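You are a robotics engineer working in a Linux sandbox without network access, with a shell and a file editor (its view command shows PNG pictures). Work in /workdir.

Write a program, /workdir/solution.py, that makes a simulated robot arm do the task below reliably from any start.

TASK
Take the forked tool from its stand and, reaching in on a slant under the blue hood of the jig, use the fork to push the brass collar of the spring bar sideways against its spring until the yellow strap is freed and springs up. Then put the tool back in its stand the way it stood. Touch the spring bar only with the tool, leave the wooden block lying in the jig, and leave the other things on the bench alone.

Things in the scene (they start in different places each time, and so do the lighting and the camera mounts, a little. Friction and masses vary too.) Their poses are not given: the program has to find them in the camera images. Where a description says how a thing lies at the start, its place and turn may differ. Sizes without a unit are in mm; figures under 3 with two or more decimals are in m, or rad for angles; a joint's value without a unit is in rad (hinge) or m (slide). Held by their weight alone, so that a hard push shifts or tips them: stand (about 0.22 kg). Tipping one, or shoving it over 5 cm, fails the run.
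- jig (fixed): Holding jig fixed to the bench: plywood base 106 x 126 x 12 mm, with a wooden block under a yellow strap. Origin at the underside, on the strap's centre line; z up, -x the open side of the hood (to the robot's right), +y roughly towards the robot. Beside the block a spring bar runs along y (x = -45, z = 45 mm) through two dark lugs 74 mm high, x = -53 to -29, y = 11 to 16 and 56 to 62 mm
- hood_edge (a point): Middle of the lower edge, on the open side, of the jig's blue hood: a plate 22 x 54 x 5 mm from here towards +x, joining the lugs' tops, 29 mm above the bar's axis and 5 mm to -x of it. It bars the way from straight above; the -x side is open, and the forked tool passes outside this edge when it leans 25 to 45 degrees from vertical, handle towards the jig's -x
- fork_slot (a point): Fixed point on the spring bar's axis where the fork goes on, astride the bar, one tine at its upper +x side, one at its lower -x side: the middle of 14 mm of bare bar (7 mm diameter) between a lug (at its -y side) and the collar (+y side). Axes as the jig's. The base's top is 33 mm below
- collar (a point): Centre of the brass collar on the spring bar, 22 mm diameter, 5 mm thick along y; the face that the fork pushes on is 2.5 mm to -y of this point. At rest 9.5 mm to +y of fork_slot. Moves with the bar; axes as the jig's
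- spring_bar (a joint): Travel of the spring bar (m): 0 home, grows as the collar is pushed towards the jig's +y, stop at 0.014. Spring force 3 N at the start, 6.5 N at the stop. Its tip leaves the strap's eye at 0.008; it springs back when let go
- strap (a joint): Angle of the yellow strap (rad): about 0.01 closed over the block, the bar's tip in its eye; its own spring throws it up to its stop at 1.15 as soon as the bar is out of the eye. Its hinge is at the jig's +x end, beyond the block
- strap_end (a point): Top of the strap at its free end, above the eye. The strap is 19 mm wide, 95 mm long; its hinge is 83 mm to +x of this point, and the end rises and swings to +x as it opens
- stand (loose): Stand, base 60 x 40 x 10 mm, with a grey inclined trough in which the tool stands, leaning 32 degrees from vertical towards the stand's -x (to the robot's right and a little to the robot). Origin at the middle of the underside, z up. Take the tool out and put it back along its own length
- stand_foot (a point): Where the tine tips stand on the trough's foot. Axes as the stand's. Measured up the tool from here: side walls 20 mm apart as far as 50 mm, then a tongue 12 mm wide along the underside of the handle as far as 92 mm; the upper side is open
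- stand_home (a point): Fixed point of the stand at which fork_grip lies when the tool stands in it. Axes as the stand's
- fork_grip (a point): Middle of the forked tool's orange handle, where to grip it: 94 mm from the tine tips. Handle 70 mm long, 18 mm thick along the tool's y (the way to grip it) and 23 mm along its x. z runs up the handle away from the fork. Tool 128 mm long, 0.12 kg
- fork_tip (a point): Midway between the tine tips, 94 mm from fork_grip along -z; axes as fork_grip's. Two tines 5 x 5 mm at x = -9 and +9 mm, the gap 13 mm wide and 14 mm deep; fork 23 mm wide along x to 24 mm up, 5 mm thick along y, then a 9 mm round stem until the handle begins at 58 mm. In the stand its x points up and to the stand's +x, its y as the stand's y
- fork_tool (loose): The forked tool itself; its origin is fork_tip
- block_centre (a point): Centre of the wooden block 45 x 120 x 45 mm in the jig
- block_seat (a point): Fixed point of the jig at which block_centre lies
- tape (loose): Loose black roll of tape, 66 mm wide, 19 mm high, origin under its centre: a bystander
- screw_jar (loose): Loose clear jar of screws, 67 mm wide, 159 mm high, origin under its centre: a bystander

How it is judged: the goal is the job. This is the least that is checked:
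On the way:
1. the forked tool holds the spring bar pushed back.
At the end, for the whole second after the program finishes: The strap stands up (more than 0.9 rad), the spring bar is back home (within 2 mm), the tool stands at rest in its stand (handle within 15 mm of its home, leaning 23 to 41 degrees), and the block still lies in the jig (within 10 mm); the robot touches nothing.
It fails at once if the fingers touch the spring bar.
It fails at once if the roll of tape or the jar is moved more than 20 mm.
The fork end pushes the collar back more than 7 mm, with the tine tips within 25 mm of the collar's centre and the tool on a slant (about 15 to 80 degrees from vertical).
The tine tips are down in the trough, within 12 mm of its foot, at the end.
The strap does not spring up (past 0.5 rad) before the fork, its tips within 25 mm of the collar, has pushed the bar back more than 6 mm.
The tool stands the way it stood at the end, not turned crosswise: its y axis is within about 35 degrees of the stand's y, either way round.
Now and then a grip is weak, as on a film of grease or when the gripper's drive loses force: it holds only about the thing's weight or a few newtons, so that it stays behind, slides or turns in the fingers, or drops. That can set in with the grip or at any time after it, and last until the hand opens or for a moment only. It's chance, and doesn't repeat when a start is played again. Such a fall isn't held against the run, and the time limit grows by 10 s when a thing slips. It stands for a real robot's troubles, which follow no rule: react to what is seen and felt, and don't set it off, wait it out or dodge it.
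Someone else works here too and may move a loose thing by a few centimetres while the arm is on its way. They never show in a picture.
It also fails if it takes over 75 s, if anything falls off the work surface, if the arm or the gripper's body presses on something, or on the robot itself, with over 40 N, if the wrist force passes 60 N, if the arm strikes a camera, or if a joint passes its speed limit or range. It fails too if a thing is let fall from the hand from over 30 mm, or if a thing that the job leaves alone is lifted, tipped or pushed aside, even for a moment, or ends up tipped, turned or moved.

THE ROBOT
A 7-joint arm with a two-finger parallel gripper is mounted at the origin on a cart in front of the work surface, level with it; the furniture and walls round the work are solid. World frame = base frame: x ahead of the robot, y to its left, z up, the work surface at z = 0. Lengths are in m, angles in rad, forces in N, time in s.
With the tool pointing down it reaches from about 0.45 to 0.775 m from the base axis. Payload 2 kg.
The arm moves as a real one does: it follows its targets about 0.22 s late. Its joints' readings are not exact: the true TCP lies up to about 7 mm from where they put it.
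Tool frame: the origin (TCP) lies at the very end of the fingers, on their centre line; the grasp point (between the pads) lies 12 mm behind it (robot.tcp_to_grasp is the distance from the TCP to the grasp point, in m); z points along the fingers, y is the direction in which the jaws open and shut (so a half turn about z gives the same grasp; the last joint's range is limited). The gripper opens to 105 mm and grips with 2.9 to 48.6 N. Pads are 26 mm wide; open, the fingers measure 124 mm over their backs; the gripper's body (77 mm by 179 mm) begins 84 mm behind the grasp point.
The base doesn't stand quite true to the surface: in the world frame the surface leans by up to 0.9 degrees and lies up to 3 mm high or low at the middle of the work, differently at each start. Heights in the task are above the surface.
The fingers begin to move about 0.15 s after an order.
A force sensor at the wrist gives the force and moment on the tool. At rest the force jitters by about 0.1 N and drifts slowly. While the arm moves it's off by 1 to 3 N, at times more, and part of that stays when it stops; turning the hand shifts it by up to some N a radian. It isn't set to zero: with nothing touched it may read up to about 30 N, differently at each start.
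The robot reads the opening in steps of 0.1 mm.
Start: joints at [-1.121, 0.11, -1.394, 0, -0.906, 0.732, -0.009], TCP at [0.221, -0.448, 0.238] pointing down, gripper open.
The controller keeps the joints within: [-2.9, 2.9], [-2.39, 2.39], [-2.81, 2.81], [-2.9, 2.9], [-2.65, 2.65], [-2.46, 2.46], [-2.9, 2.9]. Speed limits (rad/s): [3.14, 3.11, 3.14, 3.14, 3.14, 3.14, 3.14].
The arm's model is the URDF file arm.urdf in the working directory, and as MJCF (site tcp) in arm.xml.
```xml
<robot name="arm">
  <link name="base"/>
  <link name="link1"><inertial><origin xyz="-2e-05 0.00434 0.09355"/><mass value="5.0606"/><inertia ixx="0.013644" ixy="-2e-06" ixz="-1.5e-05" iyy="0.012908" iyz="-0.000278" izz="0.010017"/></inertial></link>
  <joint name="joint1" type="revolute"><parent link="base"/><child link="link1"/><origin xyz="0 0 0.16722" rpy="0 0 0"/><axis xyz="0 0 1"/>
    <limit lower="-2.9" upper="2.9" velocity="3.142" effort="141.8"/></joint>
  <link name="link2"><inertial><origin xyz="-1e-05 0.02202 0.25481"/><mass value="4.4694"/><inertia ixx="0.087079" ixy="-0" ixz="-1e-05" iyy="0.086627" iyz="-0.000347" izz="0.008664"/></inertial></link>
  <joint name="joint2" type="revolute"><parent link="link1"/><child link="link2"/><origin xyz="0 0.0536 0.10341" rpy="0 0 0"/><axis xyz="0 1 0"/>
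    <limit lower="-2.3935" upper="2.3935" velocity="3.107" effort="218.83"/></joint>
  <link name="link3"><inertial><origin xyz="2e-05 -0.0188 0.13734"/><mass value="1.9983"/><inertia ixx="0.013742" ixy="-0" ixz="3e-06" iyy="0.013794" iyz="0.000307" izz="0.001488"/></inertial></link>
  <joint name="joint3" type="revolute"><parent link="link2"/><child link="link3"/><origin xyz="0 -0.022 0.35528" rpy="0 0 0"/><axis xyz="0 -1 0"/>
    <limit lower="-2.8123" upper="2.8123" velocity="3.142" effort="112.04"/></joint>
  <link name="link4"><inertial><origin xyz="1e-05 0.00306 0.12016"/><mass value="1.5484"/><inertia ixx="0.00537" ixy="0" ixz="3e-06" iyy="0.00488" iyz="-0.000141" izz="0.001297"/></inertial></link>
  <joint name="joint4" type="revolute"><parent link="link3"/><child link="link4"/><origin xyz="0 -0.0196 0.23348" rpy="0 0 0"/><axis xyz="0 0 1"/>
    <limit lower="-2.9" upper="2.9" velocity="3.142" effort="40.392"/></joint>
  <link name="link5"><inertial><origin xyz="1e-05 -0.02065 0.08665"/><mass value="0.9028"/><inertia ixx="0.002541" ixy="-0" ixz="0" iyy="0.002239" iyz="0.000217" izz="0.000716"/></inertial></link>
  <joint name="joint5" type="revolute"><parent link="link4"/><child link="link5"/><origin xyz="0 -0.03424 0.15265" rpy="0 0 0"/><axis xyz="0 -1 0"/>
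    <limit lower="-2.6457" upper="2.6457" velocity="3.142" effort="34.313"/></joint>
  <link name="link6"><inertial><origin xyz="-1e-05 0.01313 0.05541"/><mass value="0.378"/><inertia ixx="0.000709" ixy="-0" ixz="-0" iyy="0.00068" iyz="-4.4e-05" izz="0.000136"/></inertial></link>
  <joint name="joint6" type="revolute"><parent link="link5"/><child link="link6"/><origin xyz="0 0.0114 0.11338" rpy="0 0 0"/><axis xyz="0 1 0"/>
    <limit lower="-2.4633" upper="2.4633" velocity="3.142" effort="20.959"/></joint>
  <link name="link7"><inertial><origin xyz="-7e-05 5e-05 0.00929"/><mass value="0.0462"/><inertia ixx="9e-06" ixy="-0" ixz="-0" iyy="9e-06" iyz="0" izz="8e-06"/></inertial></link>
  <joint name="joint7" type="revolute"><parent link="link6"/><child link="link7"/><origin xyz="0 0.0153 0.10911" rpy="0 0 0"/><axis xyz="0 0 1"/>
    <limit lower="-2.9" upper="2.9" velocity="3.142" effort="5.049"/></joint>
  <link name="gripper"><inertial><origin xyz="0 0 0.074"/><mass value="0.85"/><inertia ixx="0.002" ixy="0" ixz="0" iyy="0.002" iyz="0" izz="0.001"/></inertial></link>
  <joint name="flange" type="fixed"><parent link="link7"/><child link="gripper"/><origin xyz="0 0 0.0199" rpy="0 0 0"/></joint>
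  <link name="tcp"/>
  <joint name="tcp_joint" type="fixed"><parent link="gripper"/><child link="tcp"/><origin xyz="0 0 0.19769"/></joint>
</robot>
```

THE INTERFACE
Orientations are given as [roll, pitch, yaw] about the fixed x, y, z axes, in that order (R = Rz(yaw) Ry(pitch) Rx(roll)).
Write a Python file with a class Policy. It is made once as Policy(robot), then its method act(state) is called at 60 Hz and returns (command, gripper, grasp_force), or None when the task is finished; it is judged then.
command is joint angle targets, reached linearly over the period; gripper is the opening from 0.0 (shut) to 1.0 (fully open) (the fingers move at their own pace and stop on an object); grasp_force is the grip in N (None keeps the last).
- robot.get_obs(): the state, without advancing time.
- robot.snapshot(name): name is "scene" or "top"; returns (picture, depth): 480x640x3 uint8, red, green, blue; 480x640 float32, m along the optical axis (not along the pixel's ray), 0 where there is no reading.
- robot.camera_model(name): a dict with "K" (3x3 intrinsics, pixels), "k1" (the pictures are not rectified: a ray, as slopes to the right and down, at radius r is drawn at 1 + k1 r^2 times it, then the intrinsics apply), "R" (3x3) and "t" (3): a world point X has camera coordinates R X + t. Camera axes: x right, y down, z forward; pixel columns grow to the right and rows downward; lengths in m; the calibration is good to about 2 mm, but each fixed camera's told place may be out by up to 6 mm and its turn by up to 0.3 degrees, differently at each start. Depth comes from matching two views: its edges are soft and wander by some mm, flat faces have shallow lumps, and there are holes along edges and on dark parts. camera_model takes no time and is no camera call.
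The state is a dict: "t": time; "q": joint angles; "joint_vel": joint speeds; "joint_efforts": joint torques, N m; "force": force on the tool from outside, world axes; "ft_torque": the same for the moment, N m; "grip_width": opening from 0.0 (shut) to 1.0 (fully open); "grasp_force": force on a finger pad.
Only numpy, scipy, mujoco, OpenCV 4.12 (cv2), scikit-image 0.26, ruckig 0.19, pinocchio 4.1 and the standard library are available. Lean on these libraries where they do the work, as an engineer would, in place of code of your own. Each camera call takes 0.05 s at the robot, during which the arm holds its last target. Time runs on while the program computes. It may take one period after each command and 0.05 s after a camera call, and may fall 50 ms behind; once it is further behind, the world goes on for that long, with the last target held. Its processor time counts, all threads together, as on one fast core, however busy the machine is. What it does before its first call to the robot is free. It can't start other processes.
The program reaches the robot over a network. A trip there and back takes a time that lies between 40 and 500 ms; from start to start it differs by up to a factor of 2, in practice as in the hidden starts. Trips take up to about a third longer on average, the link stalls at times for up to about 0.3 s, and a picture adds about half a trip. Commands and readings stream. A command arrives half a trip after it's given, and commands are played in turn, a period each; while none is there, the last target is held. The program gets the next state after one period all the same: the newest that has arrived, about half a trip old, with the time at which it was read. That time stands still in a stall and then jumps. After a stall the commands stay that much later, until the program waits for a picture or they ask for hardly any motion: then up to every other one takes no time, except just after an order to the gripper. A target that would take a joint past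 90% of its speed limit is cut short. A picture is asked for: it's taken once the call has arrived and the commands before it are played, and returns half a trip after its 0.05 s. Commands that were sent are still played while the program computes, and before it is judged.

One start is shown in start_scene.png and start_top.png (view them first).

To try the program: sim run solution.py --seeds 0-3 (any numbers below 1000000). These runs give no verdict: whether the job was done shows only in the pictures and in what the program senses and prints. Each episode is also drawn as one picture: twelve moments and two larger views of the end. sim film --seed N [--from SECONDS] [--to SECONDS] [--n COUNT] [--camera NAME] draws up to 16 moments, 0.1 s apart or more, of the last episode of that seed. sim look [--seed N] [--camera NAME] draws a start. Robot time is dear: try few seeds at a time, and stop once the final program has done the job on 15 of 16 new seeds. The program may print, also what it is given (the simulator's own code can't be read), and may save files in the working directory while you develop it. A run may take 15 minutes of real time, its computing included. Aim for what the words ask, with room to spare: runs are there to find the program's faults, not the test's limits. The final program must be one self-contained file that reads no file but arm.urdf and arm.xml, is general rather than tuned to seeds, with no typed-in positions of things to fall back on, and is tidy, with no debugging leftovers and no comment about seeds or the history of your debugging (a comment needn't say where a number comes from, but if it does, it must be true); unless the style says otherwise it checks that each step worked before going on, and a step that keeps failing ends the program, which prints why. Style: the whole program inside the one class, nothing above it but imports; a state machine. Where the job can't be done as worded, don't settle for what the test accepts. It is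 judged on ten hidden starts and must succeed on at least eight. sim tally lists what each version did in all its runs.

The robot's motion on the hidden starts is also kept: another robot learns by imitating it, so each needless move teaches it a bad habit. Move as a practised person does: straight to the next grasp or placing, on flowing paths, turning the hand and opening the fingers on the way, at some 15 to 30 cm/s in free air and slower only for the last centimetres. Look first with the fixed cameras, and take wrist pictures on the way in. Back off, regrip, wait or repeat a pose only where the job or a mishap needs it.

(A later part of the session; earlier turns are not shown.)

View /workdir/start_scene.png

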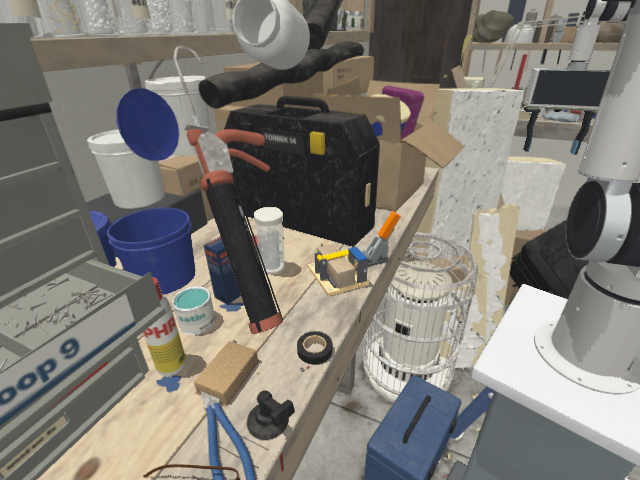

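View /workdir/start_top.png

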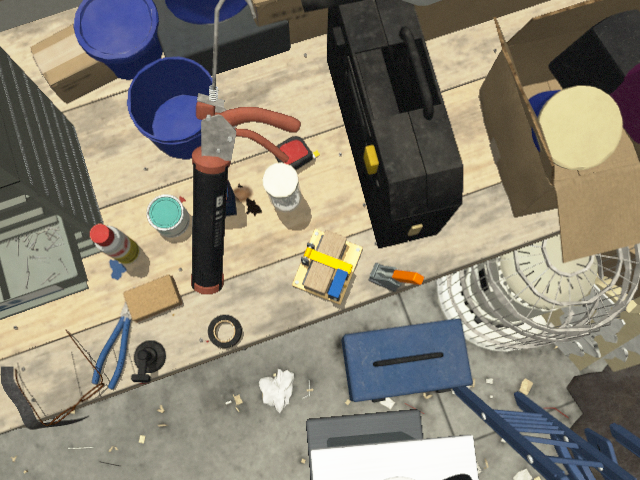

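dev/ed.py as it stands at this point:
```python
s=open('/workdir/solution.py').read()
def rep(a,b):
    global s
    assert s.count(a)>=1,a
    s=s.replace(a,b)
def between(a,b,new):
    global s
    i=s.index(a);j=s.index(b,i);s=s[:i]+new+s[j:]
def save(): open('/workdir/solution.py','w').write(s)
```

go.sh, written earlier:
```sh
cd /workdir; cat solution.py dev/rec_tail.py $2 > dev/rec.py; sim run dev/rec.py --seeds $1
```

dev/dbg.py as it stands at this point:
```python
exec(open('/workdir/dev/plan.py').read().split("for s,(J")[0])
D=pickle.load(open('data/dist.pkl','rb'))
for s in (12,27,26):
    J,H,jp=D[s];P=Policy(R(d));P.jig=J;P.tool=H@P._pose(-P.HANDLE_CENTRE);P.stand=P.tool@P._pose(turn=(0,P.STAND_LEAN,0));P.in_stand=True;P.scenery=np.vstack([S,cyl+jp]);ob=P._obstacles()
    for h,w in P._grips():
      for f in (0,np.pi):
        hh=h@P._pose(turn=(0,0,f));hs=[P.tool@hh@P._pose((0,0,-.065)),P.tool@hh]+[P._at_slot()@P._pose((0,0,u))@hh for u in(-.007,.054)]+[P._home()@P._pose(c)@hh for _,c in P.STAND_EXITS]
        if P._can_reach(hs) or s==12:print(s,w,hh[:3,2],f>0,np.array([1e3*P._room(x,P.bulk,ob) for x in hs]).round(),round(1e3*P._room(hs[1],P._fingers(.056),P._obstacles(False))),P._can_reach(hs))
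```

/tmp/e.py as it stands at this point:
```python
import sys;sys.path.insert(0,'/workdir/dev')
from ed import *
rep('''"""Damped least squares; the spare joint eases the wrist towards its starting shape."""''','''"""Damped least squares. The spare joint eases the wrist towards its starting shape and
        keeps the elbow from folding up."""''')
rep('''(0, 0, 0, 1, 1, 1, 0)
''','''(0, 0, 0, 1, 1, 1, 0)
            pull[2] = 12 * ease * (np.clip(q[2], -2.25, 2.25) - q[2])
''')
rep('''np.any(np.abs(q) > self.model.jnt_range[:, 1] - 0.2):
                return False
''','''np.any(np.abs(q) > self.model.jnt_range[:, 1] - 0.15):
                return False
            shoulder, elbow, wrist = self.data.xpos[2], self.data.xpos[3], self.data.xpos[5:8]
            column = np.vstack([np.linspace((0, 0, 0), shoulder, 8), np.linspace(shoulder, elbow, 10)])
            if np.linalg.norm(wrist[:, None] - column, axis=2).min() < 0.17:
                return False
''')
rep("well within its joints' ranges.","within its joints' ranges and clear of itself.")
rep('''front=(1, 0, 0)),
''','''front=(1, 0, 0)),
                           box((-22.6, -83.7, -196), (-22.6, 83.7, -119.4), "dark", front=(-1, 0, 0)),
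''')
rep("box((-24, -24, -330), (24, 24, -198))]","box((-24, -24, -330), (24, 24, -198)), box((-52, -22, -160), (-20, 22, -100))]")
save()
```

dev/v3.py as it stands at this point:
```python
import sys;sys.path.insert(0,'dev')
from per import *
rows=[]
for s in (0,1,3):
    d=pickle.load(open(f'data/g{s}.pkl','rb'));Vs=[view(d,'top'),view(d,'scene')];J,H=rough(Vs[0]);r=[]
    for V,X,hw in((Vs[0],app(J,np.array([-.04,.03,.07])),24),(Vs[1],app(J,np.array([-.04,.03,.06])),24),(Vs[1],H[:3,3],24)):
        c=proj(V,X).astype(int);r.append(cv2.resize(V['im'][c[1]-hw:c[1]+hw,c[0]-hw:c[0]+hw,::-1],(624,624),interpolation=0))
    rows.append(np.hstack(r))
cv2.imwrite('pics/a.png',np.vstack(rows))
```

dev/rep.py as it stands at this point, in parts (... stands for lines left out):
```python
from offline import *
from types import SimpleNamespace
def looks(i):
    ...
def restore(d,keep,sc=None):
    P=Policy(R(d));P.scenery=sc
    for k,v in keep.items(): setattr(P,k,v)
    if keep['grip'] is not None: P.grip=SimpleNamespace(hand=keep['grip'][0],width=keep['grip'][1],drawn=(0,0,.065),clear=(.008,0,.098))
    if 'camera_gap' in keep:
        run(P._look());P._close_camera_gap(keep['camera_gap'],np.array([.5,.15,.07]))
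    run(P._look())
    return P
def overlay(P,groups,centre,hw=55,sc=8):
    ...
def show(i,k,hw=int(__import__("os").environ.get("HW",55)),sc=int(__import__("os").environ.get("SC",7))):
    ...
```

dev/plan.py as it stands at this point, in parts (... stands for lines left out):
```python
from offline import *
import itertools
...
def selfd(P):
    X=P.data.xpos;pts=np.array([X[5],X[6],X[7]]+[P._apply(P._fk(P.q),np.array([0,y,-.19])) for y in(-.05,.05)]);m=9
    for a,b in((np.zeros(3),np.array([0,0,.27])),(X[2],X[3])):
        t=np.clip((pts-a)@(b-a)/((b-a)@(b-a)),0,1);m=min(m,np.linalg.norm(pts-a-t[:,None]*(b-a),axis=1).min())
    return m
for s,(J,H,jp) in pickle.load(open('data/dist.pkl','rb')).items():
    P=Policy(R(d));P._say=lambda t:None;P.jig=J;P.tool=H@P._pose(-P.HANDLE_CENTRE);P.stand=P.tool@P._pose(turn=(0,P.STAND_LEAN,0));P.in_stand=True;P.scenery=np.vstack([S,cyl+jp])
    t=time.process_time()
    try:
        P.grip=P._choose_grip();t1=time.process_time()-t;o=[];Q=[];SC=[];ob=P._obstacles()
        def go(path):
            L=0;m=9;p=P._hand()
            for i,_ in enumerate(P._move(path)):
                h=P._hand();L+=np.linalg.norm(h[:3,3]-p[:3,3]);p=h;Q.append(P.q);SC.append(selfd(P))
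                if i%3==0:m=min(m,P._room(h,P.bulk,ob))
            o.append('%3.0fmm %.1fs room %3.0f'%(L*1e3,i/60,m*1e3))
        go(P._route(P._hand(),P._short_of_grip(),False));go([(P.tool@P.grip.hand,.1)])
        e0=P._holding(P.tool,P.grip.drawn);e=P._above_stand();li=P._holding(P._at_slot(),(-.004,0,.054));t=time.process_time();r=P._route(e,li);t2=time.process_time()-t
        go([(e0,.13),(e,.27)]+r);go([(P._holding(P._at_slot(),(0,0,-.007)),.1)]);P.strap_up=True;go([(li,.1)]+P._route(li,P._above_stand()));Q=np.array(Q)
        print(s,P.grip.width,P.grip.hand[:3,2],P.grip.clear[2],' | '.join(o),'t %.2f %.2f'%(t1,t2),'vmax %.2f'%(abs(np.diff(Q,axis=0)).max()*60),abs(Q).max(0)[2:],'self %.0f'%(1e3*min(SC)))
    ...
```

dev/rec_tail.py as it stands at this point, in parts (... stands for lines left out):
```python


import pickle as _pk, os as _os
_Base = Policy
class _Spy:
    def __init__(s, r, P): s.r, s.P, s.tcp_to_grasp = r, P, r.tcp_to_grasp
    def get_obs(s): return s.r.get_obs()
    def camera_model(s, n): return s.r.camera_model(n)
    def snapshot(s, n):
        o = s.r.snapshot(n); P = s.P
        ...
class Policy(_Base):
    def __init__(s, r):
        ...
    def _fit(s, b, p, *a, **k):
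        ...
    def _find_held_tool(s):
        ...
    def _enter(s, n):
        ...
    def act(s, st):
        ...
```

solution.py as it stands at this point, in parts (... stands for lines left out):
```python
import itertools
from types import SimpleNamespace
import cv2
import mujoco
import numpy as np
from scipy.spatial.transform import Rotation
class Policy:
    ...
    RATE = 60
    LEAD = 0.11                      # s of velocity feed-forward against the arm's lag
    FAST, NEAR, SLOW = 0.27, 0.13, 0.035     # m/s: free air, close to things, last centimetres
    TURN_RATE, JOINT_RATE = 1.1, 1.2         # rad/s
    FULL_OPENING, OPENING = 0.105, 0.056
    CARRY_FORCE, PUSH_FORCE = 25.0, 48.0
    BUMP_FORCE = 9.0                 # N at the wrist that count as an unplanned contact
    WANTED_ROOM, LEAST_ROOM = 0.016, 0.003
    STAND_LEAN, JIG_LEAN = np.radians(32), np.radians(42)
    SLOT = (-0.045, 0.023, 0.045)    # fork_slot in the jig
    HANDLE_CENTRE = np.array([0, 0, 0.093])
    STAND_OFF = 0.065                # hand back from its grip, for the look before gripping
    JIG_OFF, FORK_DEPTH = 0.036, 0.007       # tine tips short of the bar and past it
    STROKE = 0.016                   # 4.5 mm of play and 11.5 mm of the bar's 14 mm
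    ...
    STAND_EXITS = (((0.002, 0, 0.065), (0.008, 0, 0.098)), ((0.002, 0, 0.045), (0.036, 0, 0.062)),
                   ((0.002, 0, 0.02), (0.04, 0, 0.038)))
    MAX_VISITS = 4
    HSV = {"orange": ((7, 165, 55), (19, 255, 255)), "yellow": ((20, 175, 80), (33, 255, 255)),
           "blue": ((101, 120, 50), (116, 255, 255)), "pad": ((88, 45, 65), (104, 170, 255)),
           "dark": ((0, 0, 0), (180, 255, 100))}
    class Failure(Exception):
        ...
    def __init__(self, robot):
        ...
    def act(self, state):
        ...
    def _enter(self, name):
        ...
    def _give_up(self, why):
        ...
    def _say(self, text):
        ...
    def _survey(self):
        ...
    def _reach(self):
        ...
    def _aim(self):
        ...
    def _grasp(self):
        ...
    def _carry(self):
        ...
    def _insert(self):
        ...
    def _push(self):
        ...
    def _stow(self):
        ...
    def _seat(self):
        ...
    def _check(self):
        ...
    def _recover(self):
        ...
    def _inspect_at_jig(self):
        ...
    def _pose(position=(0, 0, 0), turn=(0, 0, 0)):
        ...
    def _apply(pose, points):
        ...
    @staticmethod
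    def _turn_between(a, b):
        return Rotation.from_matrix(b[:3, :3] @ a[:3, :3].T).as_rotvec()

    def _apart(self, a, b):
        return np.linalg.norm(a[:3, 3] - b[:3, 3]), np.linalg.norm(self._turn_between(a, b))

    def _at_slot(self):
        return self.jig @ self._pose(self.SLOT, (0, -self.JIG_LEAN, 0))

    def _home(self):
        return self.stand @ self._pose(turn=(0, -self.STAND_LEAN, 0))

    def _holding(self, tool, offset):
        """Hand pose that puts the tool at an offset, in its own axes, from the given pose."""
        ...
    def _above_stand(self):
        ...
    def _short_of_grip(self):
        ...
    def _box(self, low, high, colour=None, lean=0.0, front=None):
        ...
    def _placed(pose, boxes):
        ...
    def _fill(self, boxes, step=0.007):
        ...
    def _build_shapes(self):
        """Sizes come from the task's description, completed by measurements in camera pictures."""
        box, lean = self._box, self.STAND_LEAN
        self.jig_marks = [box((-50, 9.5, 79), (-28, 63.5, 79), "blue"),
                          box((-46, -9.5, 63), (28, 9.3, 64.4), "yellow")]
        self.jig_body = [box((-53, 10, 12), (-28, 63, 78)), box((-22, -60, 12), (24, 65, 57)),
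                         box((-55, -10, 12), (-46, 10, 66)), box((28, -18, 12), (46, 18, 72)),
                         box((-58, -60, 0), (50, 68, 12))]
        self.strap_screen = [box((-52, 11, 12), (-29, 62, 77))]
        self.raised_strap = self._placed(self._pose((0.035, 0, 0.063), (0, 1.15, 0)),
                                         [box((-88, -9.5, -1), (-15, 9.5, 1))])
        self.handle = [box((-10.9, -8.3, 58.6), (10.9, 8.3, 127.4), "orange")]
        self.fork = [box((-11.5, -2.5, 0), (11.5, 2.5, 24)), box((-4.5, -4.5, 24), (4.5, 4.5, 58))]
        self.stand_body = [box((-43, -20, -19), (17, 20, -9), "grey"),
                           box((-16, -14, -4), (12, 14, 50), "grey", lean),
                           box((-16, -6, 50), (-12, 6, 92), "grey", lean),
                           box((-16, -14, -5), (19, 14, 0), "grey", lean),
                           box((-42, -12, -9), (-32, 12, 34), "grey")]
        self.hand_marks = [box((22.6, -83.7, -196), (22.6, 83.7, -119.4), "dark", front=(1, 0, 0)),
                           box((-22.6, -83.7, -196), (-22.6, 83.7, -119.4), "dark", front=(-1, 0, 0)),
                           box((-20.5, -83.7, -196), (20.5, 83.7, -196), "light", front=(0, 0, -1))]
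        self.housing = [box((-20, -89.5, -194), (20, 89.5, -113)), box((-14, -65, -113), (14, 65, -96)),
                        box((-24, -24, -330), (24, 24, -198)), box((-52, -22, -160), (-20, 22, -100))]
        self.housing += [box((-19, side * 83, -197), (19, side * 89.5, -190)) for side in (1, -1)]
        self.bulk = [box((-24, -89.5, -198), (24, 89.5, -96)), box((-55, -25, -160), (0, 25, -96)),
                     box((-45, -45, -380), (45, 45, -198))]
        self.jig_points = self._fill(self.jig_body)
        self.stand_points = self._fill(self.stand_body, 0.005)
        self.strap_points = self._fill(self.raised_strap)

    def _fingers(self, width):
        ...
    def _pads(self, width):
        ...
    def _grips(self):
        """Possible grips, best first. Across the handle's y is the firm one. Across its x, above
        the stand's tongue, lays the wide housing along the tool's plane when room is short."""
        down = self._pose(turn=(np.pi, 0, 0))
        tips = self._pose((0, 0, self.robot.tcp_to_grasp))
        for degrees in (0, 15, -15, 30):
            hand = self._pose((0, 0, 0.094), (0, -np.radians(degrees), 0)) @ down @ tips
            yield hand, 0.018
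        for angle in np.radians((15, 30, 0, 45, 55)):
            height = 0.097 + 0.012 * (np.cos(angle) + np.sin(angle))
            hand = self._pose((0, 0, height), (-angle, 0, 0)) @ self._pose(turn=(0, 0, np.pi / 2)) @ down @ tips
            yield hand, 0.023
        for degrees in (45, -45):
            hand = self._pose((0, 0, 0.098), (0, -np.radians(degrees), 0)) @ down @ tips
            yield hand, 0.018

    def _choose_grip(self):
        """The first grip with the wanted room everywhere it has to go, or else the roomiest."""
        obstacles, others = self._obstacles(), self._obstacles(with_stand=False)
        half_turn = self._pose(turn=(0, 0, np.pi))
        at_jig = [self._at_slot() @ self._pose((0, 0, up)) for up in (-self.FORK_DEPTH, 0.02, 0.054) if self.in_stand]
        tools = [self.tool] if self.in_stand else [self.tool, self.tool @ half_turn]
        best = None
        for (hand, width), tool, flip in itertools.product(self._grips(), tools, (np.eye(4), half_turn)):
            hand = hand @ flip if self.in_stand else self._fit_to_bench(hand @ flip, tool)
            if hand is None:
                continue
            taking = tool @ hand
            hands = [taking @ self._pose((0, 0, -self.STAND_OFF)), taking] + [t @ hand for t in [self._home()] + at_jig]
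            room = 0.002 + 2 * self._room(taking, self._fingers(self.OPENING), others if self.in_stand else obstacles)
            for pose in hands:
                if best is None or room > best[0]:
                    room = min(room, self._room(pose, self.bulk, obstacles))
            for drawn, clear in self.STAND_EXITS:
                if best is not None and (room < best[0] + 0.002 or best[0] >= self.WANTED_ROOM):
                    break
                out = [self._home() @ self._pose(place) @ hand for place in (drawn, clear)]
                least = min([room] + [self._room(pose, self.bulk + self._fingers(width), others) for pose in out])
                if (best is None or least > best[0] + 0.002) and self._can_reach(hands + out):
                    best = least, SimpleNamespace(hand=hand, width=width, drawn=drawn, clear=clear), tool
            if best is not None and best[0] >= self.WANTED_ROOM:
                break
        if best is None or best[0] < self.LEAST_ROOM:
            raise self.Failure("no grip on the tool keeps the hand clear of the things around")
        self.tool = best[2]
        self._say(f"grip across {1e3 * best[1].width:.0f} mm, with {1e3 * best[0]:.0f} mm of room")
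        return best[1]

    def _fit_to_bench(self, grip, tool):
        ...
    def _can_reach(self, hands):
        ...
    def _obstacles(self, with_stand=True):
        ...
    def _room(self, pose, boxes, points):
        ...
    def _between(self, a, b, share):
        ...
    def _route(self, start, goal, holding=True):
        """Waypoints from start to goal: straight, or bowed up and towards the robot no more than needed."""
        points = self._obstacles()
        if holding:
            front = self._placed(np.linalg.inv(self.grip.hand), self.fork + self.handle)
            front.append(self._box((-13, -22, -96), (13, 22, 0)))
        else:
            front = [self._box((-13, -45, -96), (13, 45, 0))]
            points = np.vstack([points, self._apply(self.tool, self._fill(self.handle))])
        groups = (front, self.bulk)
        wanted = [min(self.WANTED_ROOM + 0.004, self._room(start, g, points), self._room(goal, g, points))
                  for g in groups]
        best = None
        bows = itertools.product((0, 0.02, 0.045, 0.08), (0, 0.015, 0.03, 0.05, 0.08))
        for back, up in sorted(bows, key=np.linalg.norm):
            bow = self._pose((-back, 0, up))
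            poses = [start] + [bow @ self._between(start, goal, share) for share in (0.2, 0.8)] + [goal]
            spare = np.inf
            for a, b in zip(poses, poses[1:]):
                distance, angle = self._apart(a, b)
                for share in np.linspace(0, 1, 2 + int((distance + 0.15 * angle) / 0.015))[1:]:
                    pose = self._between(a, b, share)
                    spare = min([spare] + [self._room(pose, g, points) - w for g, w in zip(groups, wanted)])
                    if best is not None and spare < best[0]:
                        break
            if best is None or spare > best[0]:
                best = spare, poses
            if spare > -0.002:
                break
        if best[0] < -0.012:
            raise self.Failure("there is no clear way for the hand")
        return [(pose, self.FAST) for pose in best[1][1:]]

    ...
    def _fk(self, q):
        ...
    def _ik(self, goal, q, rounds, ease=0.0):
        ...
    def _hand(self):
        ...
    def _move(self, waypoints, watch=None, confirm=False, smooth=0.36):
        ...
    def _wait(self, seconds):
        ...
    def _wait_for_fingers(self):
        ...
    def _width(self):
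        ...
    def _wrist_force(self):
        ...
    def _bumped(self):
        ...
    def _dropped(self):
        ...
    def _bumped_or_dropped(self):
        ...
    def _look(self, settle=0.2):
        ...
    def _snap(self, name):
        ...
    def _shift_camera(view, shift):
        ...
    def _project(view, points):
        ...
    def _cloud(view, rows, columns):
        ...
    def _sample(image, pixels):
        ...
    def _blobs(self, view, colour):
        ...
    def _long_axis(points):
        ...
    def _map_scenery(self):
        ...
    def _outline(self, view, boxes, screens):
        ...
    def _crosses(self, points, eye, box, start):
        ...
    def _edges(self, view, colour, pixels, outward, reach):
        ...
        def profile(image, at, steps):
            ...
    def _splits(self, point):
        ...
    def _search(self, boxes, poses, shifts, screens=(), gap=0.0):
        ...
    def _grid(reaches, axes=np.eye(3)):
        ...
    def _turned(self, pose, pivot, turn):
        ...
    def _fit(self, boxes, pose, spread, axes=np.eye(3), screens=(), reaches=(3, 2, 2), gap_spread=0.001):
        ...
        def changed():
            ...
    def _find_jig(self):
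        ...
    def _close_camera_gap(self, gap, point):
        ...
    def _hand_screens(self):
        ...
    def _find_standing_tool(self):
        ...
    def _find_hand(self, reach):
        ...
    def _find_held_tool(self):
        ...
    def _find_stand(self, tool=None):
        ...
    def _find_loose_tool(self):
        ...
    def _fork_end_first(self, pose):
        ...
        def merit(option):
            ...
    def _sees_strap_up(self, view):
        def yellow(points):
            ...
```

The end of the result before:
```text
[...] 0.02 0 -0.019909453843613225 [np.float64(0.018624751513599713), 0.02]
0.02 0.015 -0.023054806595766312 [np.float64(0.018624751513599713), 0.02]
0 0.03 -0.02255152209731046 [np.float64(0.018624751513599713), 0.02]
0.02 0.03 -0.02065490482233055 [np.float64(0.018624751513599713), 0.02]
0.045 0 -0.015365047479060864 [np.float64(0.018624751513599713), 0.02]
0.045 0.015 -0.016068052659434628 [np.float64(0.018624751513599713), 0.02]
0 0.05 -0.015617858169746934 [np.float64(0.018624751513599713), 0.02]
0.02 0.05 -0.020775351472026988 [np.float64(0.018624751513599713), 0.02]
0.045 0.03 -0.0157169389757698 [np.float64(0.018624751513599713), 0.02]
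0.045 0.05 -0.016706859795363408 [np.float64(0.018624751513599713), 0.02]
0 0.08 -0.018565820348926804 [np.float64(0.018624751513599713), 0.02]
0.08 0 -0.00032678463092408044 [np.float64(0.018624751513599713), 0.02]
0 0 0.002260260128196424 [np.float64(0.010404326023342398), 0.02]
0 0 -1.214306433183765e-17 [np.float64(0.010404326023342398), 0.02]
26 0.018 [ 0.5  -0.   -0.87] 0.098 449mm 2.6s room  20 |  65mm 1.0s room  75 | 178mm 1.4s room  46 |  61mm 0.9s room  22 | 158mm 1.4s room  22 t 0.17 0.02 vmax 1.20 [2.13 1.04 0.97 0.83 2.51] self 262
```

```bash
cd /workdir; cat > dev/dbg.py <<'E'
exec(open('/workdir/dev/plan.py').read().split("for s,(J")[0])
D=pickle.load(open('data/dist.pkl','rb'))
for s in (12,27):
    J,H,jp=D[s];P=Policy(R(d));P.jig=J;P.tool=H@P._pose(-P.HANDLE_CENTRE);P.stand=P.tool@P._pose(turn=(0,P.STAND_LEAN,0));P.in_stand=True;P.scenery=np.vstack([S,cyl+jp]);ob=P._obstacles()
    for h,w in list(P._grips())[4:9]:
      for f in (0,np.pi):
        hh=h@P._pose(turn=(0,0,f));hs=[P.tool@hh@P._pose((0,0,-.065)),P.tool@hh]+[P._at_slot()@P._pose((0,0,u))@hh for u in(-.007,.054)];q=P.q;o=''
        for x in hs:
            q=P._ik(x,P._ik(x,q,10,.1),3);P.q,k=q,P.q;P._fk(q);o+=' | %s %.0f %.0f'%(q[[1,2,3,4,5,6]],1e3*selfd(P),1e3*P._apart(P._fk(q),x)[0]);P.q=k
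        if -hh[1,2]>.3:print(s,hh[:3,2],f>0,o)
E
python3 dev/dbg.py
```

```text
12 [ 0.   -0.5  -0.87] False  | [-0.36 -2.28  0.52 -0.54  0.05  0.14] 289 0 | [-0.14 -2.25  0.66 -0.36  0.04  0.01] 294 0 | [-0.66 -2.64  0.97 -0.73  0.06 -0.4 ] 163 0 | [-0.76 -2.55  0.89 -0.94  0.16 -0.39] 193 0
12 [ 0.   -0.5  -0.87] True  | [-0.33 -2.24  0.54 -0.7  -0.09  3.25] 300 0 | [-0.14 -2.24  0.66 -0.41 -0.    3.15] 296 0 | [-0.66 -2.63  0.98 -0.74  0.05  2.74] 164 0 | [-0.76 -2.55  0.89 -0.95  0.15  2.75] 194 0
12 [ 0.   -0.71 -0.71] False  | [-0.13 -2.24  0.67 -1.42 -1.29 -0.01] 252 0 | [-0.11 -2.31  0.71 -0.71 -0.69  0.  ] 279 0 | [-0.73 -2.69  0.12 -0.78 -0.61  0.78] 165 0 | [-0.73 -2.59 -0.53 -1.31 -0.99  1.51] 166 0
12 [ 0.   -0.71 -0.71] True  | [-0.24 -2.36  0.96 -1.21 -1.04  2.8 ] 246 0 | [-0.13 -2.33  0.78 -0.62 -0.61  3.08] 270 0 | [-0.76 -2.7   0.13 -0.74 -0.57  3.91] 162 0 | [-0.73 -2.59 -0.53 -1.3  -0.99  4.65] 166 0
12 [ 0.   -0.82 -0.57] False  | [-0.2  -2.43  0.86 -1.04 -1.26 -0.1 ] 231 0 | [-0.07 -2.4   0.8  -0.52 -0.84  0.01] 250 0 | [-0.53 -2.71  0.61 -0.92 -1.12  0.29] 147 0 | [-0.88 -2.7   0.46 -1.18 -0.95  0.34] 121 0
12 [ 0.   -0.82 -0.57] True  | [-0.43 -2.63  1.36 -0.14 -0.5   2.65] 161 0 | [-0.11 -2.45  0.89 -0.24 -0.61  3.1 ] 228 0 | [-0.56 -2.72  0.64 -0.88 -1.06  3.4 ] 139 0 | [-0.89 -2.7   0.46 -1.17 -0.94  3.47] 121 0
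27 [ 0.   -0.5  -0.87] False  | [-0.37 -2.28 -0.   -0.54 -0.05  0.9 ] 302 0 | [-0.15 -2.25 -0.   -0.34 -0.04  0.9 ] 308 0 | [-0.44 -2.53  1.05 -0.63  0.29 -0.68] 200 0 | [-0.48 -2.42  0.95 -0.85  0.31 -0.65] 238 0
27 [ 0.   -0.5  -0.87] True  | [-0.29 -2.17 -0.   -0.88 -0.37  4.04] 326 0 | [-0.13 -2.22 -0.   -0.46 -0.15  4.04] 315 0 | [-0.43 -2.52  1.05 -0.67  0.27  2.45] 202 0 | [-0.48 -2.42  0.95 -0.86  0.3   2.49] 239 0
27 [ 0.   -0.71 -0.71] False  | [-0.38 -2.51 -1.22 -0.37  0.17  2.32] 260 0 | [-0.11 -2.43 -1.62 -0.4   0.04  2.71] 281 0 | [-0.61 -2.77 -1.24 -0.69 -0.79  2.09] 170 0 | [-0.44 -2.61 -1.15 -1.39 -1.5   1.99] 211 0
27 [ 0.   -0.71 -0.71] True  | [-0.11 -2.36  1.29 -1.33 -1.44  2.65] 254 0 | [-0.05 -2.33  1.27 -0.74 -0.92  2.73] 262 0 | [-0.77 -2.82  1.28 -0.26  0.29  2.45] 95 0 | [-0.84 -2.71  1.1  -0.75  0.24  2.47] 135 0
27 [ 0.   -0.82 -0.57] False  | [-0.25 -2.54 -1.55 -0.27  0.5   2.76] 250 0 | [ 0.02 -2.44 -1.78 -0.53  0.21  3.01] 276 0 | [-0.85 -3.   -1.27  0.37  0.02  1.91] 91 0 | [-1.22 -2.94 -2.02  0.7  -0.18  2.59] 113 0
27 [ 0.   -0.82 -0.57] True  | [-0.26 -2.51  1.49 -0.28 -0.88  2.71] 201 0 | [-0.03 -2.39  1.26 -0.22 -0.79  2.92] 244 0 | [-0.96 -2.99  1.2   0.09  0.14  2.71] 42 18 | [-1.23 -2.92  1.02 -0.48  0.23  2.76] 64 0
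```

```bash
cd /workdir; cat > /tmp/e.py <<'E'
import sys;sys.path.insert(0,'/workdir/dev')
from ed import *
rep("np.radians((15, 30, 0, 45, 55))","np.radians((15, 23, 0, 30, 37, 45, 55))")
rep("jnt_range[:, 1] - 0.15","jnt_range[:, 1] - 0.12");rep("< 0.17:","< 0.155:")
rep("(0, 0.02, 0.045, 0.08), (0, 0.015","(0, 0.02, 0.045, 0.08, 0.12), (0, 0.015")
rep('''        for (hand, width), tool, flip in itertools.product(self._grips(), tools, (np.eye(4), half_turn)):
            hand = hand @ flip if self.in_stand else self._fit_to_bench(hand @ flip, tool)
''','''        now = self._hand()
        for far_way, (hand, width), tool in itertools.product((False, True), self._grips(), tools):
            if (self._apart(now, tool @ hand)[1] > self._apart(now, tool @ hand @ half_turn)[1]) != far_way:
                hand = hand @ half_turn
            if not self.in_stand:
                hand = self._fit_to_bench(hand, tool)
''')
save()
E
python3 /tmp/e.py; OMP_NUM_THREADS=1 python3 dev/plan.py | cut -c1-230; cat > dev/lump.py <<'E'
from rep import *
o=[]
for i,k in((0,1),(1,1),(1,3)):
    L,_,_=looks(i);P=restore(*L[k]);P._find_hand(.018);h=P._hand()
    o.append(overlay(P,[(P._placed(h,[P._box((-52,-15,-140),(-23,15,-105))]),[])],P._apply(h,np.array([-.03,0,-.13])),28,11)[:616])
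cv2.imwrite('pics/a.png',np.hstack(o))
E
python3 dev/lump.py
```

View /workdir/pics/a.png

```text
4 0.023 [ 0.   -0.26 -0.97] 0.098 518mm 2.2s room  31 |  65mm 1.0s room  39 | 171mm 1.3s room  39 |  61mm 0.9s room  83 | 152mm 1.3s room  60 t 0.14 0.02 vmax 0.82 [2.3  0.88 0.93 0.73 0.53] self 276
5 0.023 [ 0.   -0.5  -0.87] 0.098 548mm 2.4s room  13 |  65mm 1.0s room 100 | 199mm 1.8s room  24 |  61mm 0.9s room  23 | 172mm 1.8s room  24 t 0.17 0.05 vmax 1.20 [2.51 1.15 0.96 0.73 0.7 ] self 219
6 0.018 [ 0. -0. -1.] 0.098 405mm 1.8s room  64 |  65mm 1.0s room  51 | 220mm 1.5s room  45 |  61mm 0.9s room  20 | 199mm 1.4s room  20 t 0.04 0.03 vmax 0.96 [2.04 0.75 0.94 0.75 1.27] self 329
7 0.023 [ 0.   -0.39 -0.92] 0.098 517mm 2.2s room  22 |  65mm 1.0s room  74 | 193mm 1.4s room  29 |  61mm 0.9s room  28 | 175mm 1.4s room  28 t 0.11 0.03 vmax 0.75 [2.39 1.03 0.97 0.73 0.39] self 256
8 0.018 [ 0. -0. -1.] 0.098 426mm 1.9s room  72 |  65mm 1.0s room  58 | 253mm 1.6s room  18 |  61mm 0.9s room  18 | 233mm 1.6s room  18 t 0.04 0.05 vmax 1.01 [2.07 0.74 0.95 0.74 1.47] self 328
9 0.023 [ 0.   -0.26 -0.97] 0.098 426mm 1.9s room  21 |  65mm 1.0s room  68 | 174mm 1.4s room  54 |  61mm 0.9s room  31 | 155mm 1.4s room  31 t 0.15 0.03 vmax 1.20 [2.34 0.9  0.94 0.73 0.52] self 272
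10 0.023 [ 0.   -0.39 -0.92] 0.098 553mm 2.4s room  25 |  65mm 1.0s room  34 | 149mm 1.7s room  29 |  61mm 0.9s room  28 | 123mm 1.7s room  28 t 0.10 0.03 vmax 1.20 [2.33 1.   0.92 0.73 0.62] self 280
11 0.023 [ 0.   -0.26 -0.97] 0.098 476mm 2.1s room  31 |  65mm 1.0s room  30 | 169mm 1.3s room  30 |  61mm 0.9s room  60 | 151mm 1.3s room  60 t 0.12 0.03 vmax 1.17 [2.28 0.89 0.92 0.73 0.51] self 282
12 no grip on the tool keeps the hand clear of the things around
13 0.023 [ 0.   -0.26 -0.97] 0.098 514mm 2.2s room  29 |  65mm 1.0s room  45 | 160mm 1.2s room  45 |  61mm 0.9s room  90 | 142mm 1.2s room  67 t 0.08 0.03 vmax 0.80 [2.35 0.88 0.93 0.73 0.47] self 263
14 0.023 [ 0.   -0.39 -0.92] 0.098 555mm 2.4s room  29 |  65mm 1.0s room  24 | 158mm 1.6s room  22 |  61mm 0.9s room  42 | 132mm 1.6s room  40 t 0.12 0.03 vmax 1.20 [2.3  0.99 0.92 0.73 0.64] self 280
15 0.023 [ 0.   -0.26 -0.97] 0.098 522mm 2.2s room  27 |  65mm 1.0s room  62 | 160mm 1.3s room  48 |  61mm 0.9s room  48 | 144mm 1.2s room  48 t 0.11 0.02 vmax 0.78 [2.29 0.93 0.94 0.73 0.41] self 278
16 0.023 [ 0.   -0.26 -0.97] 0.098 517mm 2.2s room  26 |  65mm 1.0s room  51 | 171mm 1.3s room  51 |  61mm 0.9s room  74 | 154mm 1.3s room  74 t 0.11 0.02 vmax 1.14 [2.3  0.88 0.93 0.73 0.53] self 276
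17 0.023 [ 0.   -0.26 -0.97] 0.098 387mm 1.8s room  24 |  65mm 1.0s room  59 | 275mm 1.7s room  59 |  61mm 0.9s room  72 | 255mm 1.6s room  64 t 0.12 0.05 vmax 0.55 [2.24 0.86 0.91 0.73 0.6 ] self 293
18 0.018 [ 0. -0. -1.] 0.098 402mm 1.8s room  68 |  65mm 1.0s room  55 | 312mm 1.8s room  41 |  61mm 0.9s room  46 | 290mm 1.8s room  41 t 0.04 0.05 vmax 0.97 [2.2  0.84 0.94 0.75 1.31] self 300
19 0.018 [ 0. -0. -1.] 0.098 477mm 2.1s room  66 |  65mm 1.0s room  42 | 208mm 1.4s room  42 |  61mm 0.9s room  56 | 187mm 1.4s room  54 t 0.04 0.04 vmax 0.96 [2.19 0.8  0.95 0.73 1.63] self 292
20 0.018 [ 0.5  -0.   -0.87] 0.098 485mm 2.1s room  56 |  65mm 1.0s room  18 | 163mm 1.3s room  18 |  61mm 0.9s room  27 | 143mm 1.2s room  27 t 0.12 0.03 vmax 0.73 [2.01 1.02 0.99 0.82 0.89] self 331
21 0.023 [ 0.   -0.39 -0.92] 0.098 487mm 2.1s room  19 |  65mm 1.0s room  67 | 157mm 1.2s room  48 |  61mm 0.9s room  27 | 142mm 1.2s room  27 t 0.20 0.02 vmax 0.97 [2.4  1.   0.95 0.73 0.29] self 252
22 0.018 [ 0. -0. -1.] 0.098 433mm 1.9s room  61 |  65mm 1.0s room  64 | 177mm 1.4s room  39 |  61mm 0.9s room  17 | 157mm 1.4s room  17 t 0.02 0.03 vmax 1.03 [2.13 0.75 0.95 0.73 1.55] self 317
23 0.018 [ 0. -0. -1.] 0.098 470mm 2.1s room  50 |  65mm 1.0s room  23 | 213mm 1.4s room  23 |  61mm 0.9s room  38 | 192mm 1.4s room  37 t 0.03 0.03 vmax 0.93 [2.13 0.8  0.95 0.74 1.5 ] self 311
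24 0.023 [ 0.   -0.26 -0.97] 0.098 532mm 2.3s room  20 |  65mm 1.0s room  78 | 153mm 1.3s room  54 |  61mm 0.9s room  53 | 136mm 1.3s room  53 t 0.08 0.02 vmax 1.20 [2.34 0.92 0.95 0.73 0.41] self 272
25 0.018 [ 0. -0. -1.] 0.098 408mm 1.8s room  70 |  65mm 1.0s room  44 | 222mm 1.5s room  44 |  61mm 0.9s room  28 | 202mm 1.5s room  28 t 0.03 0.03 vmax 0.93 [2.02 0.72 0.95 0.75 1.24] self 328
26 0.023 [ 0.   -0.26 -0.97] 0.098 398mm 1.8s room  19 |  65mm 1.0s room  63 | 175mm 1.4s room  63 |  61mm 0.9s room  59 | 156mm 1.4s room  59 t 0.10 0.03 vmax 1.15 [2.24 0.84 0.92 0.73 0.65] self 295
27 0.023 [ 0.  -0.6 -0.8] 0.062 605mm 2.8s room  17 |  65mm 1.0s room  14 | 205mm 2.6s room   9 |  61mm 0.9s room 110 | 190mm 2.8s room  12 t 0.35 0.03 vmax 1.20 [2.65 1.15 0.95 0.73 1.97] self 154
```

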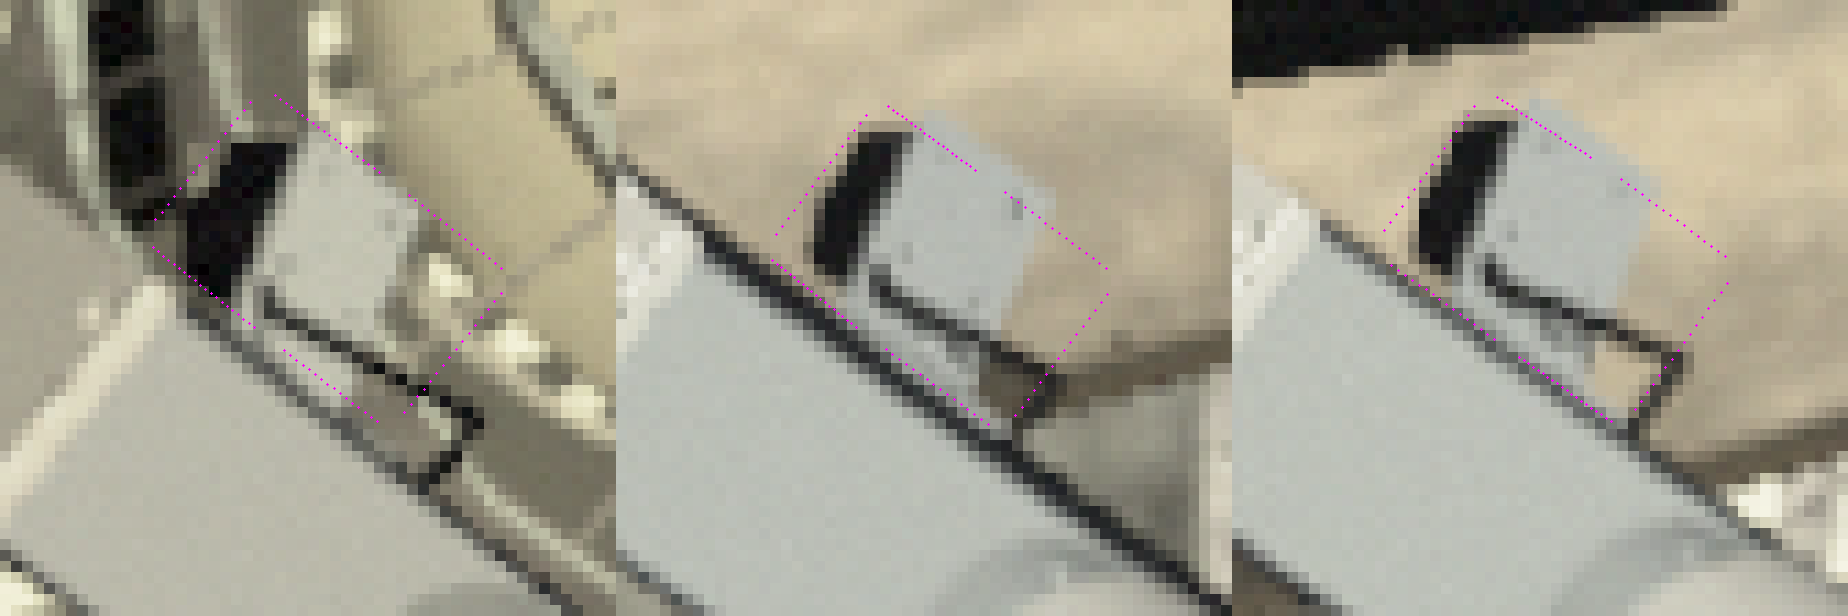

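```bash
cd /workdir; cat > /tmp/e.py <<'E'
import sys;sys.path.insert(0,'/workdir/dev')
from ed import *
rep("box((-55, -25, -160), (0, 25, -96))","box((-55, -18, -150), (0, 18, -100))")
rep('''    def _at_slot(self):
        return self.jig @ self._pose(self.SLOT, (0, -self.JIG_LEAN, 0))
''','''    def _at_slot(self, tilt=None):
        """The tool with its tips on the bar's axis; `tilt` leans it away from the robot about the bar."""
        tilt = self.grip.tilt if tilt is None else tilt
        return self.jig @ self._pose(self.SLOT, (0, -self.JIG_LEAN, 0)) @ self._pose((0, 0.008 * tilt, 0), (tilt, 0, 0))
''')
rep('''        at_jig = [self._at_slot() @ self._pose((0, 0, up)) for up in (-self.FORK_DEPTH, 0.02, 0.054) if self.in_stand]
''','')
rep('''        for far_way, (hand, width), tool in itertools.product((False, True), self._grips(), tools):
''','''        for tilt, far_way, (hand, width), tool in itertools.product((0, 0.11), (False, True), self._grips(), tools):
''')
rep('''            taking = tool @ hand
''','''            taking = tool @ hand
            at_jig = [self._at_slot(tilt) @ self._pose((0, 0, up)) for up in (-self.FORK_DEPTH, 0.02, 0.054) if self.in_stand]
''')
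rep("drawn=drawn, clear=clear)","tilt=tilt, drawn=drawn, clear=clear)")
save()
E
python3 /tmp/e.py; sed -i 's/drawn=(0,0,.065)/tilt=0,drawn=(0,0,.065)/' dev/rep.py; sed -i 's/P.grip.clear\[2\],/P.grip.clear[2],P.grip.tilt,/' dev/plan.py; OMP_NUM_THREADS=1 python3 dev/plan.py | grep -E '^(12|27|5|26) '; sed -i "s/^_Base = Policy/_Base = Policy\nnp.set_printoptions(suppress=True)/" dev/rec_tail.py; bash dev/go.sh 1-4
```

```text
5 0.023 [ 0.   -0.5  -0.87] 0.098 0 548mm 2.4s room  13 |  65mm 1.0s room 100 | 199mm 1.8s room  26 |  61mm 0.9s room  25 | 172mm 1.8s room  25 t 0.17 0.04 vmax 1.20 [2.51 1.15 0.96 0.73 0.7 ] self 219
12 0.023 [ 0.   -0.82 -0.57] 0.038 0.11 610mm 3.7s room  21 |  65mm 1.0s room  42 | 207mm 1.6s room  39 |  62mm 1.1s room 117 | 213mm 2.7s room  42 t 0.57 0.07 vmax 1.20 [2.95 2.22 0.95 0.73 3.17] self 106
26 0.023 [ 0.   -0.26 -0.97] 0.098 0 398mm 1.8s room  19 |  65mm 1.0s room  63 | 175mm 1.4s room  63 |  61mm 0.9s room  59 | 156mm 1.4s room  59 t 0.10 0.04 vmax 1.15 [2.24 0.84 0.92 0.73 0.65] self 295
27 0.023 [ 0.  -0.6 -0.8] 0.038 0 605mm 2.8s room  17 |  65mm 1.0s room  17 | 220mm 2.6s room  12 |  61mm 0.9s room 113 | 222mm 2.9s room  15 t 0.58 0.19 vmax 1.20 [2.65 1.15 0.95 0.73 1.97] self 155
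seed 1: ran (20.5 s, 0.72 s of it while the program computed)
  peaks (forces smoothed over 0.04 s; joint_speed as a share of its limit): {'wrist_N': 5.78, 'joint_speed': 0.16}
  printed:
          fit blue   [482.7 213.6   1.9] [ 0.3  0.1 82.6] gap 1.6 n 324 sh 0.89
          fit orange [486.3 -56.4  18.7] [ -0.6 -31.8  58.6] gap 0.8 n 233 sh 0.95
      0.6 -> reach   (max dF in survey 0.0)
      0.6 s reach: grip across 23 mm, with 66 mm of room
      2.8 -> aim   (max dF in reach 3.9)
          fit pad    [ 425.9 -113.5  156.5] [147.   13.8 140.4] gap 0.1 n 260 sh 0.83
          fit orange [486.7 -57.4  18.4] [ -1.  -31.7  58.5] gap 1.1 n 206 sh 0.97
      3.7 -> grasp   (max dF in aim 2.9)
      5.3 -> carry   (max dF in grasp 2.2)
          fit dark   [442.3  82.4 151.5] [137.1  10.3 163.1] gap 1.1 n 344 sh 0.89
          fit orange [452.2 149.1  76.6] [ -0.5 -42.1  82.7] gap 0.8 n 114 sh 0.99
          held (np.float64(3.7), np.float64(1.4)) tip in hand [23.2 -0.1 98.1] shift [-6.1  9.5  1.7] [-0.5  0.4 -0.6]
      8.1 -> insert   (max dF in carry 4.7)
      9.6 -> push   (max dF in insert 1.9)
     11.8 -> stow   (max dF in push 5.4)
          fit dark   [ 435.  -136.2  189. ] [147.6  12.8 140.7] gap 0.1 n 358 sh 0.93
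          fit orange [462.  -91.4 102.2] [ -1.1 -31.5  58.9] gap 1.1 n 90 sh 0.78
          held (np.float64(2.7), np.float64(0.5)) tip in hand [26.5 -0.9 97.7] shift [-3.6 11.7 -1.1] [-0.4  0.  -1. ]
          fit grey   [485.2 -57.1  18.4] [-0.8  0.3 60.3] gap 0.4 n 252 sh 0.75
     15.2 -> seat   (max dF in stow 5.5)
     18.1 -> check   (max dF in seat 2.7)
          fit orange [488.  -58.6  17.7] [ -1.7 -30.6  58.8] gap 1.1 n 199 sh 0.97
          fit grey   [485.9 -57.2  18.4] [-0.8  0.3 56.9] gap 0.0 n 184 sh 0.64
     18.9 -> done   (max dF in check 3.0)
     18.9 s done: the strap is up and the tool is back in its stand
    saved 3
seed 2: ran (19.22 s, 0.93 s of it while the program computed)
  peaks (forces smoothed over 0.04 s; joint_speed as a share of its limit): {'wrist_N': 5.71, 'joint_speed': 0.23}
  printed:
          fit blue   [532.5 214.  -12.4] [-0.2  0.  72.9] gap -0.8 n 317 sh 0.87
          fit orange [491.4 111.3   6.2] [ -0.8 -32.1  70.3] gap -0.3 n 242 sh 0.99
      0.7 -> reach   (max dF in survey 0.0)
      0.7 s reach: grip across 23 mm, with 51 mm of room
      3.1 -> aim   (max dF in reach 3.4)
          fit pad    [445.6  37.3 138.1] [146.4  12.2 150.8] gap -0.8 n 412 sh 0.87
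          fit orange [491.6 111.2   6.2] [ -1.1 -32.3  71. ] gap -0.2 n 199 sh 0.98
      4.1 -> grasp   (max dF in aim 1.5)
      5.8 -> carry   (max dF in grasp 3.0)
          fit dark   [474.3  88.9 135.3] [136.8  11.6 152.9] gap -0.1 n 317 sh 0.84
          fit orange [492.6 150.8  59.1] [ -2.3 -42.   73.5] gap -0.0 n 108 sh 0.98
          held (np.float64(3.3), np.float64(1.7)) tip in hand [26.9 -3.2 96.1] shift [-0.2  1.5 -5.2] [-0.6  0.3  1.1]
      8.2 -> insert   (max dF in carry 5.4)
      9.8 -> push   (max dF in insert 1.3)
     10.8 -> stow   (max dF in push 5.7)
          fit dark   [458.8  20.3 178.7] [147.   12.2 153.2] gap -0.3 n 359 sh 0.93
          fit orange [472.6  69.6  92.8] [ -0.7 -32.2  71.1] gap 0.2 n 86 sh 0.98
          held (np.float64(0.7), np.float64(0.4)) tip in hand [27.8 -2.6 96. ] shift [-1.7  1.5 -6. ] [-0.5  0.3  1. ]
          fit grey   [488.7 107.8   6.1] [-0.9 -0.3 71.3] gap -1.4 n 234 sh 0.71
     13.6 s stow: the stand has been moved by 4 mm
     13.6 -> seat   (max dF in stow 6.0)
     16.5 -> check   (max dF in seat 2.6)
          fit orange [489.5 108.3   5.9] [ -0.7 -31.8  72.1] gap -0.2 n 190 sh 0.97
          fit grey   [489.  107.4   6.2] [-0.9 -0.4 69. ] gap -0.4 n 187 sh 0.75
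     17.4 -> done   (max dF in check 2.1)
     17.4 s done: the strap is up and the tool is back in its stand
    saved 2
seed 3: ran (18.78 s, 0.86 s of it while the program computed)
  peaks (forces smoothed over 0.04 s; joint_speed as a share of its limit): {'wrist_N': 5.59, 'joint_speed': 0.29}
  printed:
          fit blue   [479.  148.5  -7.9] [-0.2  0.1 75.7] gap 0.8 n 324 sh 0.89
          fit orange [494.8 -63.2  12.2] [ -0.8 -32.   56.3] gap -0.6 n 241 sh 0.99
      0.7 -> reach   (max dF in survey 0.0)
      0.7 s reach: grip across 18 mm, with 21 mm of room
      2.8 -> aim   (max dF in reach 3.7)
          fit pad    [ 448.2 -131.2  139.4] [179.3 -32.4  56.4] gap -0.5 n 768 sh 0.86
          fit orange [494.7 -63.2  12.2] [ -1.5 -32.   57.7] gap -0.6 n 244 sh 1.00
      3.7 -> grasp   (max dF in aim 2.9)
      5.4 -> carry   (max dF in grasp 1.7)
          fit dark   [425.6  34.6 125.1] [179.6 -42.   76. ] gap -1.1 n 543 sh 0.86
          fit orange [439.2  86.7  60.5] [ -0.5 -41.4  76.1] gap -0.3 n 112 sh 0.97
          held (np.float64(2.7), np.float64(0.6)) tip in hand [-3.1  0.  84. ] shift [-1.3 -3.6  2. ] [ 0.2  0.5 -0.3]
      8.0 -> insert   (max dF in carry 4.8)
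      9.4 -> push   (max dF in insert 1.1)
     10.4 -> stow   (max dF in push 6.3)
          fit dark   [ 443.  -131.8  173.6] [178.7 -32.6  57.5] gap -1.3 n 614 sh 0.81
          fit orange [467.3 -96.4 102.3] [ -1.4 -32.6  57.5] gap -0.4 n 148 sh 0.97
          held (np.float64(0.9), np.float64(0.6)) tip in hand [-2.2 -0.5 83.2] shift [-2.1 -0.6  3.7] [ 0.2  0.5 -0.1]
          fit grey   [494.2 -63.4  12.1] [-1.3 -0.1 57. ] gap -0.9 n 248 sh 0.72
     13.4 -> seat   (max dF in stow 5.0)
     16.4 -> check   (max dF in seat 3.9)
          fit orange [495.7 -65.1  12. ] [ -1.7 -31.8  58.6] gap -0.5 n 243 sh 1.00
          fit grey   [494.1 -63.8  12.2] [-1.3 -0.2 55.5] gap -0.5 n 191 sh 0.68
     17.2 -> done   (max dF in check 3.6)
     17.2 s done: the strap is up and the tool is back in its stand
    saved 4
seed 4: ran (37.76 s, 0.72 s of it while the program computed)
  peaks (forces smoothed over 0.04 s; joint_speed as a share of its limit): {'wrist_N': 6.7, 'joint_speed': 0.18}
  printed:
          fit blue   [478.8 220.6   6.1] [ 0.3  0.2 76.5] gap -0.4 n 327 sh 0.90
          fit orange [484.8  93.9  26.8] [ -0.7 -31.7  75. ] gap 0.4 n 229 sh 0.94
      1.1 -> reach   (max dF in survey 0.0)
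      1.1 s reach: grip across 23 mm, with 44 mm of room
      3.6 -> aim   (max dF in reach 3.4)
          fit pad    [439.5  22.2 172.1] [147.2  13.3 156.1] gap 1.0 n 357 sh 0.89
          fit orange [485.8  92.6  26.2] [ -1.1 -31.2  74.1] gap 0.7 n 210 sh 0.99
      4.8 -> grasp   (max dF in aim 3.5)
      6.7 -> carry   (max dF in grasp 3.8)
          fit dark   [429.4  91.6 153.8] [136.9  10.6 156.4] gap 1.1 n 378 sh 0.98
          fit orange [444.3 154.8  76.5] [ -0.6 -42.1  76.4] gap 0.9 n 109 sh 0.96
          held (np.float64(4.0), np.float64(1.1)) tip in hand [25.7 -3.8 97.5] shift [-6.7  5.6  7.1] [-0.3  0.   0.5]
      9.4 -> insert   (max dF in carry 3.9)
     10.9 -> push   (max dF in insert 1.8)
     13.2 s push: the strap has not sprung up
          fit dark   [426.2  97.8 156. ] [137.3   9.6 157.4] gap 0.7 n 365 sh 0.95
          fit orange [446.1 159.2  78. ] [ -2.5 -41.8  76.4] gap 0.7 n 107 sh 0.99
          held (np.float64(2.5), np.float64(3.3)) tip in hand [18.1 -4.2 99.5] shift [-8.2  7.7  7.2] [-0.4  0.5  0.4]
     16.1 -> insert   (max dF in push 2.3)
     17.7 -> push   (max dF in insert 1.9)
     19.9 s push: the strap has not sprung up
          fit dark   [424.9  96.7 156.2] [137.6   7.1 159.5] gap 0.7 n 338 sh 0.88
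          fit orange [446.1 158.2  77.8] [ -2.1 -41.9  76.3] gap 0.7 n 112 sh 1.00
          held (np.float64(2.4), np.float64(2.8)) tip in hand [ 11.4  -4.3 101.2] shift [-9.   8.1  7.2] [-0.5  0.8  0.4]
     22.8 -> insert   (max dF in push 2.3)
     24.3 -> push   (max dF in insert 1.9)
     26.5 s push: the strap has not sprung up
          fit dark   [422.7  97.5 157.2] [137.9   5.1 161.4] gap 0.3 n 311 sh 0.89
          fit orange [446.1 158.   77.9] [ -2.4 -41.8  76.5] gap 0.6 n 111 sh 1.00
          held (np.float64(2.7), np.float64(3.0)) tip in hand [  4.   -5.1 102.3] shift [-10.2   9.3   7.6] [-0.5  1.2  0.3]
     29.3 -> insert   (max dF in push 2.3)
     30.8 -> push   (max dF in insert 2.3)
     33.1 s push: the strap has not sprung up
          fit dark   [420.3  98.6 158.5] [138.    2.8 163.5] gap 0.2 n 336 sh 0.95
          fit orange [453.7 155.6  79. ] [ -5.6 -41.7  76.6] gap 0.1 n 115 sh 0.86
          held (np.float64(5.9), np.float64(6.2)) tip in hand [-12.   -6.  102.5] shift [-11.7  10.8   8.3] [-0.5  1.6  0.1]
     36.1 -> insert   (max dF in push 8.0)
     36.1 s push: giving up: 'insert' has been tried 4 times without success
    saved 5
seed 1 drawn, picture: /workdir/pics/film_12_1.png
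seed 2 drawn, picture: /workdir/pics/film_12_2.png
seed 3 drawn, picture: /workdir/pics/film_12_3.png
seed 4 drawn, picture: /workdir/pics/film_12_4.png
4 run
```

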